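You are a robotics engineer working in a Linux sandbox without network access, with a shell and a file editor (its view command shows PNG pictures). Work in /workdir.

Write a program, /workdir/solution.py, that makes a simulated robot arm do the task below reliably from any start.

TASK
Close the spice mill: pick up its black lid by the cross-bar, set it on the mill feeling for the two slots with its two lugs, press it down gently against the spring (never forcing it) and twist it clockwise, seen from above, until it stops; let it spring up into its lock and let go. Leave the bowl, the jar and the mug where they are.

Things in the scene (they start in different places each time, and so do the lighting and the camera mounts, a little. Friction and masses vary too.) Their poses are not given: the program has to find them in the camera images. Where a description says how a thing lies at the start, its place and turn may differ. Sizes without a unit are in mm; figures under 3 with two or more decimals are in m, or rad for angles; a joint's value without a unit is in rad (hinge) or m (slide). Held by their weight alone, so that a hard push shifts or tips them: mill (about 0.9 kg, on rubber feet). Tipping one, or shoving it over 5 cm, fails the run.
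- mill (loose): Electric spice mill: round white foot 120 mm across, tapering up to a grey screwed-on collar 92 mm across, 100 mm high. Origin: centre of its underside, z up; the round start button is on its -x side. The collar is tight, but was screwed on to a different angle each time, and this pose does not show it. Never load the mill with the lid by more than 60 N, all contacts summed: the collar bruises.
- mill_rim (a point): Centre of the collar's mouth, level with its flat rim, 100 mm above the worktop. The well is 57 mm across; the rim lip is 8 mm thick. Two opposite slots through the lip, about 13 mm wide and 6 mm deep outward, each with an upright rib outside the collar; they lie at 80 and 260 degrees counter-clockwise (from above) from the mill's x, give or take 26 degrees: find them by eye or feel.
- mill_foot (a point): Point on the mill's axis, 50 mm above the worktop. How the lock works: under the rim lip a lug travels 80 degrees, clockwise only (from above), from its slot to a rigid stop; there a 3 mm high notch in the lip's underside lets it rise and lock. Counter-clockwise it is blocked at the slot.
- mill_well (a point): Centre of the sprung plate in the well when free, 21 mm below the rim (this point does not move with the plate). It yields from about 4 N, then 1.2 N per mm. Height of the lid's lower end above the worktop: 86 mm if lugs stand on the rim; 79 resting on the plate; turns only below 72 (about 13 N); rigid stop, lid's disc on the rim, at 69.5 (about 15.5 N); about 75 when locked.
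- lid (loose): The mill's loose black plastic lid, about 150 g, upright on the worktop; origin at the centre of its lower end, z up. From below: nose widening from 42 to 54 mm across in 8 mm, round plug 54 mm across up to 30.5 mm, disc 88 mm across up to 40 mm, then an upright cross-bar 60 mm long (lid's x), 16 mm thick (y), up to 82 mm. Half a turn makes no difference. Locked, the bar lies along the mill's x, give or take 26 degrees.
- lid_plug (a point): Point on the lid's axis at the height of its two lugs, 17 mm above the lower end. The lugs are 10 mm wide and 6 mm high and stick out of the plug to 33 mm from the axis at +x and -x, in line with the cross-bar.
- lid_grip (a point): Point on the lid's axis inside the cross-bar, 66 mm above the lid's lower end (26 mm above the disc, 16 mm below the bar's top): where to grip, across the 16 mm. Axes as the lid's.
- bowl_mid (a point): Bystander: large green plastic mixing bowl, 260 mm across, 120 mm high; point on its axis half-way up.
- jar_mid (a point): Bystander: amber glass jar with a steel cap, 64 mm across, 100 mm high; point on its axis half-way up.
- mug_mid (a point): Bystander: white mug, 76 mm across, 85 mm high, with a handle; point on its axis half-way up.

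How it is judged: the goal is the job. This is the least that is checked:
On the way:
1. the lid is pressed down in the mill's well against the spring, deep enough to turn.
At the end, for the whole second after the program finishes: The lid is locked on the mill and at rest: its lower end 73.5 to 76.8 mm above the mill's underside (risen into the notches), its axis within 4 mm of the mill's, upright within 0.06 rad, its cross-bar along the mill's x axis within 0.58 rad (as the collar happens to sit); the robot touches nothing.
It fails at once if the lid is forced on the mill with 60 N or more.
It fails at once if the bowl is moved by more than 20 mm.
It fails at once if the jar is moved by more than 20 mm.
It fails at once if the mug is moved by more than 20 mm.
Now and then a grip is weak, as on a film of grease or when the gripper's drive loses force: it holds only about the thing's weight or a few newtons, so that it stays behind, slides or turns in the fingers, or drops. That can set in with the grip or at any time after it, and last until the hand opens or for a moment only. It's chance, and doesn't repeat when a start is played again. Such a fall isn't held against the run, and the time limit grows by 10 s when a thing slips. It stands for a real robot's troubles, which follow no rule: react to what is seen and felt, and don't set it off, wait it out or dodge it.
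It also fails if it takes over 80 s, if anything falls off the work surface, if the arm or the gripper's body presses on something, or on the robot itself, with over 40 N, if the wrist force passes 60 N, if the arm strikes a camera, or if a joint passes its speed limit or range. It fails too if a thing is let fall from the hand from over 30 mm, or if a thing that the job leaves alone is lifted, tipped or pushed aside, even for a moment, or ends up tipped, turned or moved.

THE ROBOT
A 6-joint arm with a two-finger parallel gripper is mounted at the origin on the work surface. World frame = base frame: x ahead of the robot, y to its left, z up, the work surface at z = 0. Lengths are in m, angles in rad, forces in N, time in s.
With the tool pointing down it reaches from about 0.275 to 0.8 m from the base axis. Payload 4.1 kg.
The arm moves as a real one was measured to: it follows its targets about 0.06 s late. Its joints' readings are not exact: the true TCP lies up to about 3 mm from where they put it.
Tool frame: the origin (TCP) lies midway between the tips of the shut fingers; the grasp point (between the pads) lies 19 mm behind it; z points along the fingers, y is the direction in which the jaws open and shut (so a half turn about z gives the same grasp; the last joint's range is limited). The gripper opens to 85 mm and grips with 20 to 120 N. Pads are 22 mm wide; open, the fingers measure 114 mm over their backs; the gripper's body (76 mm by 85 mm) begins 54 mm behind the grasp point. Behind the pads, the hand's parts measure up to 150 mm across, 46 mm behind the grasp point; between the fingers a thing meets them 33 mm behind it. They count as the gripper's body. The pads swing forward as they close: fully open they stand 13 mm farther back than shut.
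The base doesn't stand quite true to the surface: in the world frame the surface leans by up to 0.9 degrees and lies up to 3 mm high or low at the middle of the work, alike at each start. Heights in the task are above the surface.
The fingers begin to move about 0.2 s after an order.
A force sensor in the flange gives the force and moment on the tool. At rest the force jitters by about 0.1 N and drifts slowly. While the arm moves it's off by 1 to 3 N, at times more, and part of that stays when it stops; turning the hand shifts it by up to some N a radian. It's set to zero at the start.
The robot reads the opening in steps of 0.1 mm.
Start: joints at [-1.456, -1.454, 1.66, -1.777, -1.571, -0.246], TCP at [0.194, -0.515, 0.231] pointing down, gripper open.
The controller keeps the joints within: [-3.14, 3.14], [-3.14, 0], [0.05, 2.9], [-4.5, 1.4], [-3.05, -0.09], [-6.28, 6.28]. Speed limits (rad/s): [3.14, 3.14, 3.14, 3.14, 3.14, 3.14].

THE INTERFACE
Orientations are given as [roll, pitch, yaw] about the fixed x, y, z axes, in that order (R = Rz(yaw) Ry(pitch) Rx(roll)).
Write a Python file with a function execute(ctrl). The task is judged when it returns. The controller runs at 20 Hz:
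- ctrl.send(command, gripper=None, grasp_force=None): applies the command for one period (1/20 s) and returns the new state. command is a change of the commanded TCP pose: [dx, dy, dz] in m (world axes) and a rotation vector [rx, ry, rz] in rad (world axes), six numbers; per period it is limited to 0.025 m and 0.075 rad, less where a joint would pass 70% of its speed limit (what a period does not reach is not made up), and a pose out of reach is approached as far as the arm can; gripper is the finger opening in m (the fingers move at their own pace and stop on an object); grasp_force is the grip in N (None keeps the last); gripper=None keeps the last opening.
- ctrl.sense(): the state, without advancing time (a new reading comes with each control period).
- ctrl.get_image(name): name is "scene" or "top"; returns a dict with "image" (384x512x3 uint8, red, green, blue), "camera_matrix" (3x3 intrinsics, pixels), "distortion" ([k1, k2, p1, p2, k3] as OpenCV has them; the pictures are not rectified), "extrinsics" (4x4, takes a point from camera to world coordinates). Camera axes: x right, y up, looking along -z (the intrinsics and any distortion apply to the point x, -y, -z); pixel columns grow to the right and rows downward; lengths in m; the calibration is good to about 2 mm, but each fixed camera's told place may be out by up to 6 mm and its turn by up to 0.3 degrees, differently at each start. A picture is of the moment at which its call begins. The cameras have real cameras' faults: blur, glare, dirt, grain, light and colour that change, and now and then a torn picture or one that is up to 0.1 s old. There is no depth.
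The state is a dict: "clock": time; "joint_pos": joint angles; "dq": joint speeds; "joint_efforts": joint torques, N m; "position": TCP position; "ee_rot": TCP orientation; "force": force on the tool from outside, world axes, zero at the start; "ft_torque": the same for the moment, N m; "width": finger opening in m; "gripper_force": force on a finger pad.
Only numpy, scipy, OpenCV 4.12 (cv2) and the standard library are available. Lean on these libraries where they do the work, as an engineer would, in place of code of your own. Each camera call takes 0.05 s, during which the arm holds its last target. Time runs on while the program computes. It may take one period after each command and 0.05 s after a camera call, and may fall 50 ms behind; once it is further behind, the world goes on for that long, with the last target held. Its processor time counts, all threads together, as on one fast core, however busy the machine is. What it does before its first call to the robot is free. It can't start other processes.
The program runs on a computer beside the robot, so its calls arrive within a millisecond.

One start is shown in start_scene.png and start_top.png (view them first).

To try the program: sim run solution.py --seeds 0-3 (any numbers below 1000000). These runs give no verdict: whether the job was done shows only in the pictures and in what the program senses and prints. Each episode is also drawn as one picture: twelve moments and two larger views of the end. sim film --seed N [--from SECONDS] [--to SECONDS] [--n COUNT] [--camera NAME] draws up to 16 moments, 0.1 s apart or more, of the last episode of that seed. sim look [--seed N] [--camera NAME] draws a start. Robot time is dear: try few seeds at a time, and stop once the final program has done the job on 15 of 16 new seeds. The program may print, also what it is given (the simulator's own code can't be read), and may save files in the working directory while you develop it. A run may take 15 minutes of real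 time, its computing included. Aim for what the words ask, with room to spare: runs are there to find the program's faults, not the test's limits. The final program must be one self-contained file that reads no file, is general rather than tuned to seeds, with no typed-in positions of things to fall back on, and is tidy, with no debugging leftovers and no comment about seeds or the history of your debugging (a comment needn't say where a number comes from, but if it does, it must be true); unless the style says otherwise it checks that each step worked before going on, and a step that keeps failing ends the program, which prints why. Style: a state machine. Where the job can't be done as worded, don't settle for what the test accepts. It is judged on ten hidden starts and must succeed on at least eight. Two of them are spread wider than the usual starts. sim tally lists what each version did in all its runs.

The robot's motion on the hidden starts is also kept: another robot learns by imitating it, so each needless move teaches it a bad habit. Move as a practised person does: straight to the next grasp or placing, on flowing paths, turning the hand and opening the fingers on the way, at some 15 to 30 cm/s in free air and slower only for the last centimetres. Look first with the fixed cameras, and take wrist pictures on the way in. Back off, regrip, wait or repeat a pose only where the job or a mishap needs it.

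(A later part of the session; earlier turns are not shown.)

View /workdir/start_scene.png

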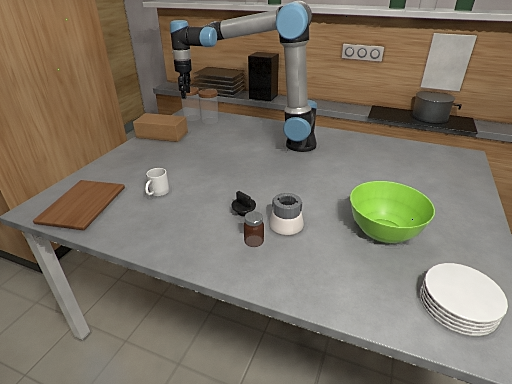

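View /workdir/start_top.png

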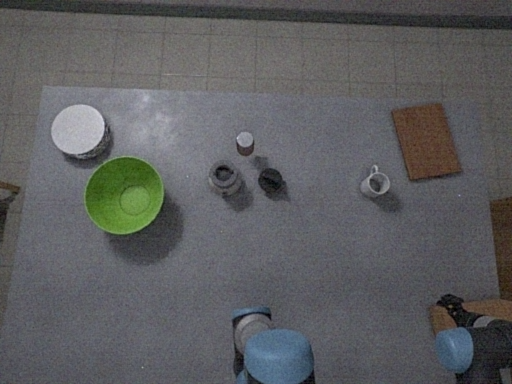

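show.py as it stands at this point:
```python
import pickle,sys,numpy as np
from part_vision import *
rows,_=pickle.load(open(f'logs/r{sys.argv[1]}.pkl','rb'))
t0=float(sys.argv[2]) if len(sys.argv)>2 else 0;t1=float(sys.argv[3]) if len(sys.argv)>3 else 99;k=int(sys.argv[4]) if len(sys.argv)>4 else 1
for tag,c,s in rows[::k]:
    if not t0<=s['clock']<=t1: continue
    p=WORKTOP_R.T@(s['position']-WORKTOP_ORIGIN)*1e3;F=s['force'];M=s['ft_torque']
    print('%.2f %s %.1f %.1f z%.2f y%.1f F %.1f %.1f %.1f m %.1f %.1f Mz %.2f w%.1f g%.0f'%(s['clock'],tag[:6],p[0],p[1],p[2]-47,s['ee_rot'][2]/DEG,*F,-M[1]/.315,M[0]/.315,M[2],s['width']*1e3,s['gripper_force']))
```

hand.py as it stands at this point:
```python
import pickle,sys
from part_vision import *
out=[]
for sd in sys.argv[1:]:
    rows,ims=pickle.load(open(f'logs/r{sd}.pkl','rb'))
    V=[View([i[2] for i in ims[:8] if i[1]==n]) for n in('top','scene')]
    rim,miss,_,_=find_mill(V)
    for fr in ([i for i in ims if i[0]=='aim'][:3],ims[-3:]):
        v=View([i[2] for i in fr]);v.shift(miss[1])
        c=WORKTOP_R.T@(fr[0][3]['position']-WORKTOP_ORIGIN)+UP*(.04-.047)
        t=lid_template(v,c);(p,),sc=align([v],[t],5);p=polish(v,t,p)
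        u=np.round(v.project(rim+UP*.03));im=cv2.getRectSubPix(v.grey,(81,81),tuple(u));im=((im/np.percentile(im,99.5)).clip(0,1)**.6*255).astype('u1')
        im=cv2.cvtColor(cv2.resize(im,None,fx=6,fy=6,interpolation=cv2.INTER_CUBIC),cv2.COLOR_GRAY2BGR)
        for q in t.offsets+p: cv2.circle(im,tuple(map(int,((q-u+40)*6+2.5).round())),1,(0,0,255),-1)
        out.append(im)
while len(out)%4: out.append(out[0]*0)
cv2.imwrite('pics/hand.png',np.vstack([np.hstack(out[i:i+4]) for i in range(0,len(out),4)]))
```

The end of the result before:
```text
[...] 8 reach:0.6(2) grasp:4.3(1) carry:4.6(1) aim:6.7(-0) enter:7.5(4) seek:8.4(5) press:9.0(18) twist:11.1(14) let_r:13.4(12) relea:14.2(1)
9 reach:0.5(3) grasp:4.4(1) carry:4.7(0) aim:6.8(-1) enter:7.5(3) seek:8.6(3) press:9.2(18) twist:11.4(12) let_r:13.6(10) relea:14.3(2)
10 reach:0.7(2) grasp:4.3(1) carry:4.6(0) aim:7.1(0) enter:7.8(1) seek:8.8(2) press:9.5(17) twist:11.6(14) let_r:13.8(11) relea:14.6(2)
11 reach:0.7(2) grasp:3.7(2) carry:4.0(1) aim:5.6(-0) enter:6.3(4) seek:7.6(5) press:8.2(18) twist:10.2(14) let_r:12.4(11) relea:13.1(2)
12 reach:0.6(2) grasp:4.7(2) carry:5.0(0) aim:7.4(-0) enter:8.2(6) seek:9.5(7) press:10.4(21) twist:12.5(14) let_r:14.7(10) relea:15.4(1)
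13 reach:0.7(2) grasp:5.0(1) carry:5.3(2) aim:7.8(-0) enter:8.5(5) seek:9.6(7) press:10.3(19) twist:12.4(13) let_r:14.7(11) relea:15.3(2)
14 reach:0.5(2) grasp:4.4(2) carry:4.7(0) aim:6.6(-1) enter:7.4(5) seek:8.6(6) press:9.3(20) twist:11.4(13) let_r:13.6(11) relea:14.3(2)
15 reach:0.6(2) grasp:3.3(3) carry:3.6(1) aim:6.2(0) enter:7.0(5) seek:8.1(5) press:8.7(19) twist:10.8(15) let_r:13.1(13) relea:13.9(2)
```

```bash
cd /workdir; python3 show.py 6 4.2 9.3 2; python3 show.py 7 6.3 11.1 2; python3 show.py 5 8.1 11 2;  python3 hand.py 1 2 4 5 7 9 12 15
```

View /workdir/pics/hand.png

```bash
cd /workdir; grep "seed 6 drawn" out.txt; cp $(grep "seed 6 drawn" out.txt | awk '{print $NF}') pics/cur.png
```

View /workdir/pics/cur.png

```text
4.27 reach 438.4 223.9 z0.45 y-147.0 F 2.1 -4.4 0.4 m 0.2 -0.4 Mz -0.08 w46.0 g0
4.37 grasp 438.5 223.9 z-0.11 y-147.0 F 2.2 -4.5 -0.1 m 0.2 -0.5 Mz -0.08 w40.1 g0
4.47 grasp 438.6 223.9 z-0.04 y-147.0 F 2.2 -5.0 0.2 m 0.2 -0.5 Mz -0.09 w25.3 g0
4.57 grasp 438.6 224.0 z0.06 y-147.0 F 2.6 -4.6 0.7 m 0.2 -0.3 Mz -0.10 w15.4 g49
4.67 carry 438.6 224.0 z0.08 y-147.0 F 2.5 -4.9 0.3 m 0.5 -0.4 Mz -0.10 w15.4 g49
4.77 carry 438.4 223.9 z1.10 y-147.0 F 1.9 -5.5 -1.7 m 0.1 -0.5 Mz -0.07 w15.4 g49
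4.87 carry 438.2 223.8 z7.96 y-147.0 F 2.5 -4.7 -3.1 m 0.1 -0.5 Mz -0.08 w15.7 g27
4.97 carry 438.4 223.9 z23.60 y-147.0 F 2.4 -4.9 -0.4 m 0.2 -0.5 Mz -0.08 w15.7 g24
5.07 carry 438.8 224.0 z36.81 y-147.0 F 2.3 -4.9 0.1 m 0.2 -0.5 Mz -0.08 w15.7 g24
5.17 put_do 438.9 224.0 z39.91 y-147.0 F 2.3 -4.7 -0.7 m 0.2 -0.5 Mz -0.09 w15.7 g24
5.27 put_do 438.8 224.1 z34.26 y-147.0 F 1.9 -4.6 -0.7 m 0.2 -0.4 Mz -0.09 w15.7 g24
5.37 put_do 438.7 224.0 z21.13 y-147.0 F 3.2 -5.1 -1.8 m 0.2 -0.5 Mz -0.09 w15.7 g24
5.47 put_do 438.3 223.9 z8.47 y-147.0 F 2.7 -4.7 -1.9 m 0.1 -0.5 Mz -0.08 w15.7 g24
5.57 put_do 438.3 223.9 z3.93 y-147.0 F 2.4 -5.6 -1.6 m 0.2 -0.5 Mz -0.10 w15.7 g24
5.67 recove 438.4 223.9 z3.78 y-147.0 F 2.6 -5.1 -0.9 m 0.3 -0.5 Mz -0.11 w15.7 g24
5.77 recove 438.5 223.9 z3.88 y-147.0 F 2.4 -4.9 -0.9 m 0.2 -0.5 Mz -0.11 w15.7 g24
5.87 recove 438.6 223.9 z3.98 y-147.0 F 2.5 -5.0 0.2 m 0.2 -0.5 Mz -0.10 w29.0 g0
5.97 recove 438.5 223.9 z4.28 y-147.0 F 2.4 -4.5 -0.4 m 0.2 -0.5 Mz -0.10 w43.9 g0
6.07 recove 438.3 223.8 z8.53 y-147.0 F 1.8 -4.5 -0.8 m 0.2 -0.5 Mz -0.10 w46.0 g0
6.17 recove 438.3 223.9 z21.58 y-147.0 F 2.1 -4.9 -1.4 m 0.2 -0.5 Mz -0.11 w46.0 g0
6.27 recove 438.5 223.9 z41.83 y-147.0 F 2.1 -4.7 1.3 m 0.2 -0.6 Mz -0.10 w46.0 g0
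6.37 recove 438.8 224.0 z61.87 y-147.0 F 1.7 -4.6 0.8 m 0.2 -0.5 Mz -0.07 w46.0 g0
6.47 recove 438.9 224.0 z74.38 y-147.0 F 2.1 -5.0 0.6 m 0.2 -0.5 Mz -0.09 w46.0 g0
6.57 recove 438.8 224.0 z78.08 y-147.0 F 1.9 -4.7 0.1 m 0.2 -0.5 Mz -0.09 w46.0 g0
6.82 reach 438.5 223.9 z78.41 y-147.0 F 2.5 -4.4 -0.9 m 0.2 -0.5 Mz -0.10 w46.0 g0
6.92 reach 438.3 223.9 z83.81 y-147.0 F 1.8 -5.0 -1.0 m 0.1 -0.5 Mz -0.08 w46.0 g0
7.02 reach 438.5 223.9 z96.83 y-147.0 F 1.7 -4.5 0.6 m 0.2 -0.5 Mz -0.08 w46.0 g0
7.12 reach 439.5 224.1 z109.03 y-147.1 F 1.1 -4.1 1.5 m -0.1 -0.5 Mz -0.09 w46.0 g0
7.22 reach 445.9 225.2 z113.18 y-147.8 F 1.0 -5.0 0.2 m -0.4 -0.6 Mz -0.08 w46.0 g0
7.32 reach 460.7 227.6 z113.24 y-149.4 F 1.2 -3.6 1.6 m -0.0 -0.4 Mz -0.09 w46.0 g0
7.42 reach 478.5 230.5 z111.47 y-151.3 F 3.0 -3.5 1.6 m 0.5 -0.5 Mz -0.11 w46.0 g0
7.52 reach 490.8 232.4 z104.53 y-152.6 F 3.3 -5.8 0.0 m 0.7 -0.4 Mz -0.11 w46.0 g0
7.62 reach 494.5 233.1 z90.71 y-153.0 F 2.6 -5.6 -0.0 m 0.4 -0.4 Mz -0.10 w46.0 g0
7.72 reach 494.6 233.1 z71.61 y-153.0 F 2.2 -5.5 1.6 m 0.2 -0.5 Mz -0.11 w46.0 g0
7.82 reach 494.5 233.1 z50.62 y-153.0 F 2.3 -5.2 0.3 m 0.2 -0.5 Mz -0.12 w46.0 g0
7.92 reach 494.4 233.0 z30.21 y-153.0 F 1.8 -5.5 -0.3 m 0.2 -0.5 Mz -0.11 w46.0 g0
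8.02 reach 494.2 233.0 z13.62 y-153.0 F 2.6 -5.0 -1.3 m 0.2 -0.5 Mz -0.11 w46.0 g0
8.12 reach 494.1 233.0 z3.67 y-153.0 F 1.5 -5.4 -0.7 m 0.2 -0.5 Mz -0.10 w46.0 g0
8.22 reach 494.2 233.0 z0.17 y-153.0 F 2.1 -5.1 -0.0 m 0.2 -0.5 Mz -0.12 w46.0 g0
8.32 grasp 494.3 233.0 z-0.11 y-153.0 F 2.4 -4.8 0.1 m 0.2 -0.5 Mz -0.12 w40.1 g0
8.42 grasp 494.4 233.0 z-0.03 y-153.0 F 2.3 -4.8 0.0 m 0.2 -0.5 Mz -0.12 w25.3 g0
8.52 grasp 494.4 233.0 z-0.01 y-153.0 F 2.3 -4.6 0.1 m 0.2 -0.5 Mz -0.10 w10.2 g0
8.62 grasp 494.4 233.0 z-0.00 y-153.0 F 2.4 -4.7 0.3 m 0.2 -0.5 Mz -0.11 w0.1 g0
8.72 grasp 494.4 233.0 z0.00 y-153.0 F 2.2 -4.7 0.2 m 0.2 -0.5 Mz -0.11 w0.0 g0
8.82 grasp 494.4 233.0 z-0.00 y-153.0 F 2.1 -4.7 0.4 m 0.2 -0.5 Mz -0.11 w0.0 g0
8.92 grasp 494.4 233.0 z0.00 y-153.0 F 2.3 -4.7 0.2 m 0.2 -0.5 Mz -0.11 w0.0 g0
9.02 grasp 494.4 233.0 z0.00 y-153.0 F 2.3 -4.6 0.3 m 0.2 -0.5 Mz -0.11 w0.0 g0
9.12 grasp 494.4 233.0 z0.00 y-153.0 F 2.3 -4.7 -0.0 m 0.2 -0.5 Mz -0.12 w0.0 g0
9.22 recove 494.4 233.0 z-0.00 y-153.0 F 2.3 -4.7 0.1 m 0.2 -0.5 Mz -0.11 w0.0 g0
6.33 aim 555.5 201.4 z108.42 y-102.0 F 0.2 -1.3 -1.8 m 0.1 -0.2 Mz -0.01 w15.5 g37
6.43 aim 555.5 201.4 z104.95 y-102.0 F 0.4 -1.4 -1.4 m 0.0 -0.2 Mz -0.00 w15.5 g37
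6.53 enter 555.7 201.4 z103.83 y-102.0 F 0.2 -1.5 -0.7 m 0.1 -0.2 Mz -0.00 w15.5 g37
6.63 enter 555.7 201.4 z101.72 y-102.0 F 1.2 -1.5 -0.1 m 0.1 -0.2 Mz -0.00 w15.5 g37
6.73 enter 555.7 201.4 z99.73 y-102.0 F -0.9 -1.7 3.7 m -0.7 -0.2 Mz -0.01 w15.6 g37
6.83 enter 555.8 201.4 z98.75 y-102.0 F -0.5 -1.7 3.3 m -0.6 -0.3 Mz -0.01 w15.6 g37
6.93 enter 555.8 201.4 z98.78 y-102.0 F -0.4 -1.9 3.1 m -0.5 -0.3 Mz -0.01 w15.6 g37
7.03 enter 555.7 201.4 z98.77 y-102.0 F -0.6 -1.7 3.2 m -0.4 -0.3 Mz -0.01 w15.6 g37
7.13 enter 555.7 201.4 z98.77 y-102.0 F -0.2 -1.9 3.2 m -0.4 -0.3 Mz -0.00 w15.6 g37
7.38 recent 555.7 201.4 z98.78 y-102.0 F -0.2 -1.5 3.0 m -0.3 -0.3 Mz -0.01 w15.6 g37
7.48 recent 555.5 201.4 z99.34 y-102.0 F 0.3 -1.4 -2.0 m 0.0 -0.2 Mz -0.01 w15.6 g37
7.58 recent 555.5 201.4 z101.02 y-102.0 F 0.3 -1.5 -0.9 m 0.1 -0.2 Mz -0.01 w15.6 g37
7.68 recent 554.7 201.4 z101.37 y-102.0 F 0.6 -1.0 -1.5 m 0.1 -0.2 Mz -0.01 w15.6 g37
7.78 recent 552.8 201.3 z101.32 y-102.0 F 1.0 -1.2 -2.0 m 0.0 -0.2 Mz 0.00 w15.6 g37
7.88 recent 551.2 201.2 z101.34 y-102.0 F 0.2 -1.1 -1.2 m -0.0 -0.2 Mz -0.00 w15.6 g37
7.98 enter 550.8 201.2 z101.31 y-102.0 F 0.4 -1.5 -1.4 m 0.0 -0.2 Mz -0.00 w15.6 g37
8.08 enter 550.8 201.2 z100.70 y-102.0 F 0.5 -1.4 -1.6 m 0.0 -0.1 Mz -0.00 w15.6 g37
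8.18 enter 550.8 201.2 z99.98 y-102.0 F 0.1 -1.7 -2.2 m 0.0 -0.2 Mz -0.01 w15.6 g37
8.28 enter 550.8 201.2 z99.28 y-102.0 F 0.4 -2.0 -1.9 m 0.0 -0.2 Mz -0.02 w15.6 g37
8.38 enter 550.8 201.2 z98.58 y-102.0 F 0.7 -1.8 -1.6 m 0.0 -0.2 Mz -0.00 w15.6 g37
8.48 enter 550.8 201.2 z97.88 y-102.0 F 0.5 -1.8 -1.6 m 0.0 -0.2 Mz -0.00 w15.6 g37
8.58 enter 550.8 201.2 z97.18 y-102.0 F 0.5 -1.7 -0.8 m 0.1 -0.2 Mz -0.01 w15.6 g37
8.68 enter 550.8 201.2 z96.48 y-102.0 F 0.1 -1.7 -1.7 m 0.0 -0.2 Mz -0.02 w15.6 g37
8.78 enter 550.8 201.2 z95.78 y-102.0 F 0.3 -1.9 -1.3 m 0.0 -0.2 Mz -0.01 w15.6 g37
8.88 enter 550.8 201.2 z95.08 y-102.0 F 0.6 -1.7 -1.7 m 0.0 -0.1 Mz -0.01 w15.6 g37
8.98 enter 550.8 201.2 z94.38 y-102.0 F 0.6 -0.9 -1.6 m 0.0 -0.1 Mz -0.00 w15.6 g37
9.08 enter 550.8 201.2 z93.68 y-102.0 F 0.3 -0.7 -1.7 m 0.0 -0.1 Mz -0.00 w15.6 g37
9.18 enter 550.8 201.2 z92.98 y-102.0 F -0.3 -1.2 -0.8 m -0.6 -0.4 Mz -0.01 w15.6 g37
9.28 enter 550.7 201.2 z92.35 y-102.0 F -1.8 -1.8 0.7 m -1.8 -0.5 Mz -0.00 w15.6 g37
9.38 enter 550.4 201.1 z91.77 y-102.0 F -2.2 -1.7 0.9 m -1.9 -0.5 Mz -0.01 w15.6 g37
9.48 enter 550.1 201.1 z91.27 y-102.0 F -2.1 -1.8 1.3 m -1.8 -0.5 Mz -0.00 w15.6 g37
9.58 enter 549.7 201.0 z90.73 y-102.0 F -1.0 -1.0 -1.3 m -1.1 -0.3 Mz -0.00 w15.6 g37
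9.68 enter 549.5 201.0 z90.08 y-102.0 F -0.5 -1.4 -0.8 m -0.6 -0.2 Mz -0.01 w15.6 g37
9.78 enter 549.4 201.0 z89.39 y-102.0 F -0.6 -1.2 -1.5 m -0.5 -0.2 Mz -0.01 w15.6 g37
9.88 enter 549.4 201.0 z88.69 y-102.0 F -0.1 -1.7 -1.0 m -0.5 -0.2 Mz -0.01 w15.6 g37
9.98 enter 549.4 201.0 z87.98 y-102.0 F 0.0 -1.4 -1.2 m -0.5 -0.2 Mz -0.01 w15.6 g37
10.08 enter 549.4 201.0 z87.28 y-102.0 F 0.1 -1.2 -1.2 m -0.5 -0.2 Mz -0.01 w15.6 g37
10.18 enter 549.3 201.0 z86.57 y-102.0 F -0.7 -1.3 -1.6 m -0.5 -0.2 Mz -0.01 w15.6 g37
10.28 enter 549.3 201.0 z85.88 y-102.0 F -0.2 -1.1 -1.5 m -0.4 -0.2 Mz -0.01 w15.6 g37
10.38 enter 549.3 201.0 z85.18 y-102.0 F -0.6 -1.7 -1.3 m -0.5 -0.2 Mz -0.01 w15.6 g37
10.48 enter 549.4 201.0 z84.56 y-102.0 F -0.5 -0.4 0.6 m -0.6 0.3 Mz -0.01 w15.6 g37
10.58 seek 549.4 201.1 z84.17 y-102.6 F -0.1 -0.6 0.6 m -0.2 0.2 Mz 0.01 w15.6 g37
10.68 seek 549.4 201.1 z83.95 y-103.7 F -0.1 -0.9 0.9 m 0.1 0.0 Mz 0.01 w15.6 g37
10.78 seek 549.4 201.1 z83.75 y-104.9 F -0.1 -1.5 0.7 m 0.1 -0.0 Mz 0.00 w15.6 g37
10.88 seek 549.4 201.1 z83.50 y-106.1 F 0.0 -1.1 0.1 m 0.1 -0.2 Mz 0.00 w15.6 g37
10.98 seek 549.3 201.1 z83.10 y-107.3 F -0.1 -0.8 -1.4 m -0.8 0.2 Mz 0.03 w15.6 g37
11.08 press 549.2 201.1 z82.45 y-108.0 F -1.1 -0.9 -1.5 m -1.4 0.3 Mz 0.04 w15.6 g37
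8.19 aim 490.5 -180.9 z105.03 y-135.0 F 3.3 -1.1 -1.9 m 0.7 -0.3 Mz -0.02 w15.4 g49
8.29 enter 490.6 -181.0 z103.84 y-135.0 F 3.5 -0.9 -1.6 m 0.7 -0.3 Mz -0.03 w15.4 g49
8.39 enter 490.6 -181.0 z101.68 y-135.0 F 3.8 -1.3 -2.0 m 0.8 -0.3 Mz -0.03 w15.4 g49
8.49 enter 490.6 -181.0 z99.47 y-135.0 F 3.7 -0.6 -1.9 m 0.7 -0.2 Mz -0.01 w15.4 g49
8.59 enter 490.6 -181.0 z97.28 y-135.0 F 2.6 -0.7 -0.2 m -0.2 -0.7 Mz -0.00 w15.4 g49
8.69 enter 490.4 -181.5 z95.69 y-135.0 F -0.4 -4.0 4.0 m -3.0 -2.6 Mz -0.01 w15.4 g50
8.79 enter 489.9 -181.8 z95.65 y-135.0 F 1.9 -2.6 1.1 m -0.6 -1.6 Mz -0.03 w15.4 g50
8.89 enter 489.5 -181.9 z95.48 y-135.0 F 2.4 -2.0 0.2 m -0.1 -0.9 Mz -0.03 w15.4 g50
8.99 enter 489.4 -182.1 z95.05 y-135.0 F 1.6 -2.5 0.8 m -0.7 -1.2 Mz -0.02 w15.4 g50
9.09 enter 489.2 -182.2 z94.68 y-135.0 F 1.6 -2.0 1.1 m -0.7 -1.2 Mz -0.01 w15.4 g50
9.19 enter 489.0 -182.4 z94.38 y-135.0 F 2.2 -1.9 1.2 m -0.5 -1.2 Mz -0.01 w15.4 g50
9.29 enter 488.8 -182.6 z94.10 y-135.0 F 2.2 -2.0 1.0 m -0.4 -1.1 Mz -0.00 w15.4 g50
9.39 enter 488.6 -182.7 z93.84 y-135.0 F 2.0 -2.1 1.2 m -0.5 -1.1 Mz -0.01 w15.4 g50
9.49 enter 488.4 -182.8 z93.57 y-135.0 F 2.0 -2.1 1.3 m -0.5 -1.1 Mz -0.02 w15.4 g50
9.59 enter 488.3 -183.0 z93.31 y-135.0 F 1.9 -2.3 1.2 m -0.5 -1.1 Mz -0.02 w15.4 g50
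9.69 enter 488.1 -183.1 z93.02 y-135.0 F 2.3 -2.0 1.0 m -0.5 -1.1 Mz -0.01 w15.4 g50
9.79 enter 487.9 -183.3 z92.74 y-135.0 F 2.5 -2.0 0.9 m -0.4 -1.1 Mz -0.00 w15.4 g50
9.89 enter 487.7 -183.4 z92.30 y-135.0 F 1.9 -1.6 -0.7 m -0.5 -1.2 Mz -0.00 w15.4 g50
9.99 enter 487.6 -183.5 z91.56 y-135.0 F 2.6 -1.8 -1.0 m -0.3 -0.9 Mz -0.01 w15.4 g50
10.09 enter 487.4 -183.6 z89.62 y-135.0 F 2.7 -1.4 -1.3 m -0.0 -0.7 Mz -0.01 w15.4 g50
10.19 enter 487.4 -183.6 z87.48 y-135.0 F 3.0 -1.3 -1.4 m 0.2 -0.6 Mz -0.02 w15.4 g50
10.29 seek 487.4 -183.7 z86.34 y-135.1 F 0.8 -0.4 5.8 m -1.6 0.7 Mz 0.03 w15.4 g50
10.39 seek 487.2 -183.7 z86.59 y-136.1 F 3.2 -1.4 0.6 m 0.6 -0.4 Mz -0.02 w15.4 g50
10.49 seek 487.1 -183.6 z86.59 y-137.3 F 3.1 -0.2 -0.4 m 0.6 -0.1 Mz 0.02 w15.4 g50
10.59 seek 487.1 -183.6 z86.33 y-138.5 F 3.2 -1.3 -0.8 m 0.5 -0.2 Mz -0.02 w15.4 g50
10.69 seek 487.1 -183.5 z85.96 y-139.7 F 3.2 -1.2 -1.6 m 0.7 -0.5 Mz -0.01 w15.4 g49
10.79 seek 487.0 -183.5 z85.51 y-140.9 F 3.3 -1.3 -1.4 m 0.4 -0.5 Mz -0.00 w15.4 g49
10.89 press 487.0 -183.6 z85.01 y-142.0 F 2.9 -2.1 -1.1 m 0.4 -0.8 Mz -0.02 w15.4 g49
10.99 press 487.0 -183.6 z83.60 y-142.2 F 3.3 -2.0 -1.3 m 0.4 -0.9 Mz 0.01 w15.4 g49
```

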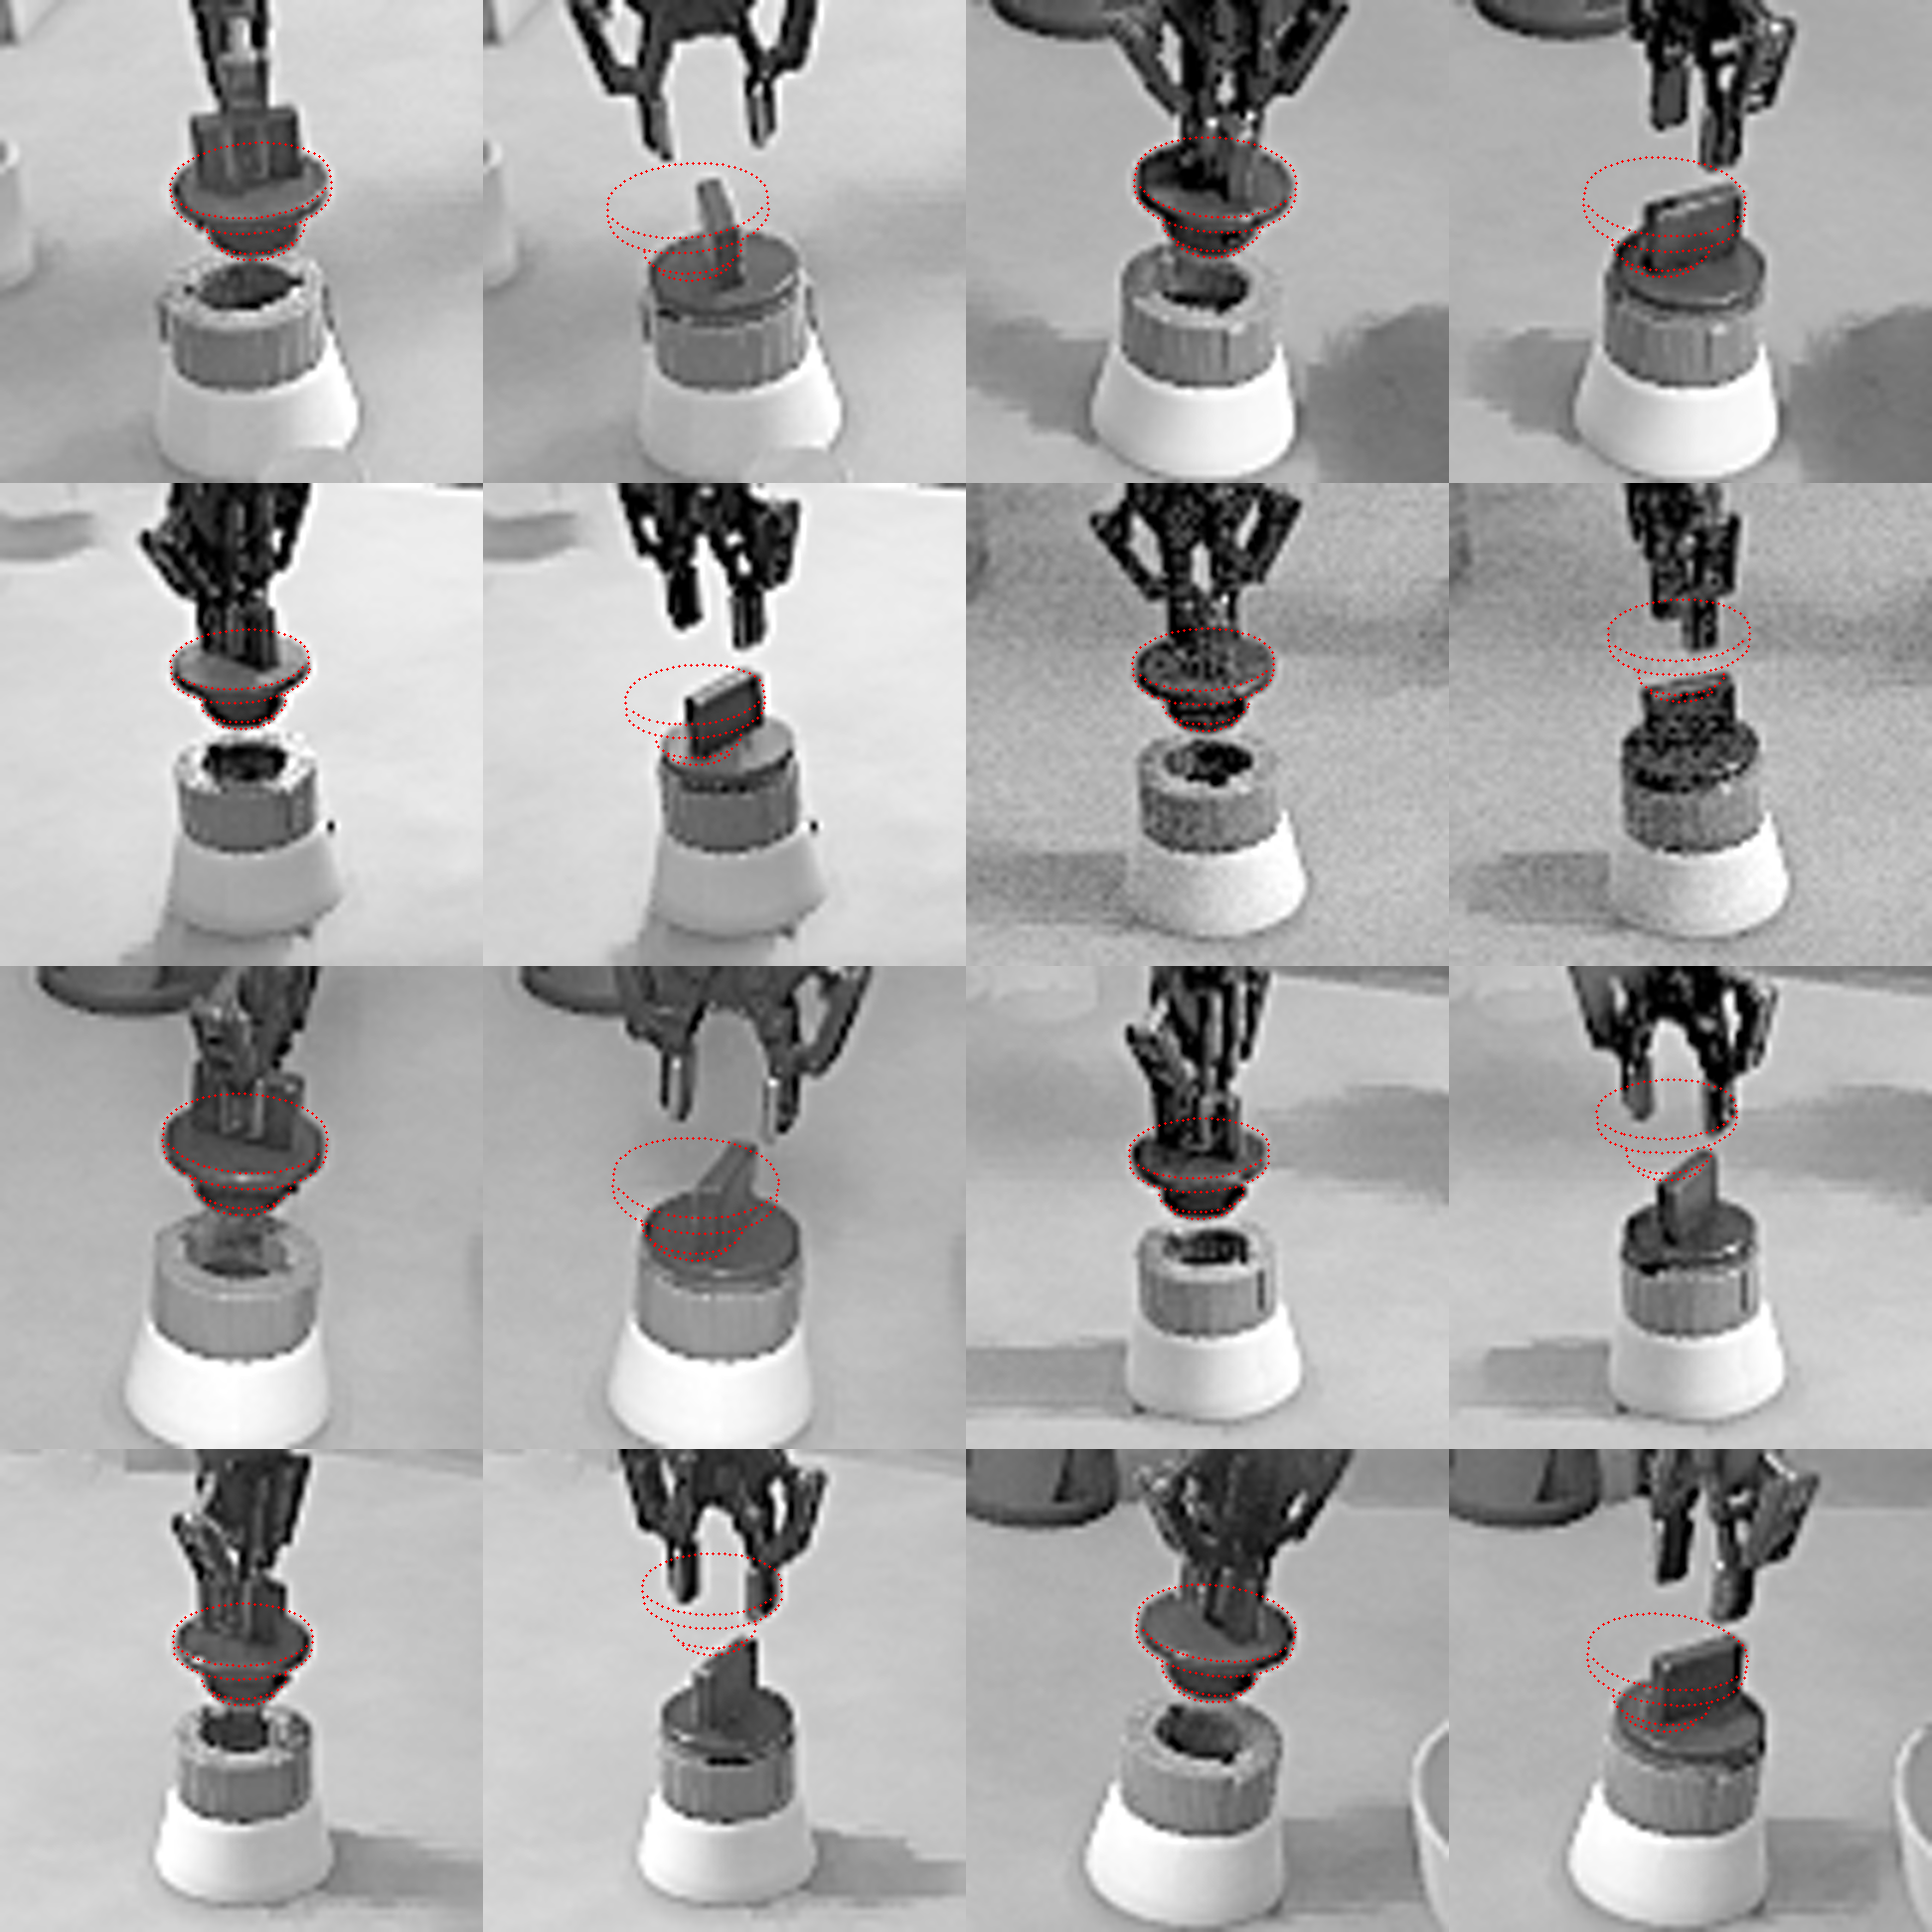

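```text
seed 6 drawn, picture: /workdir/pics/film_37_6.png
```

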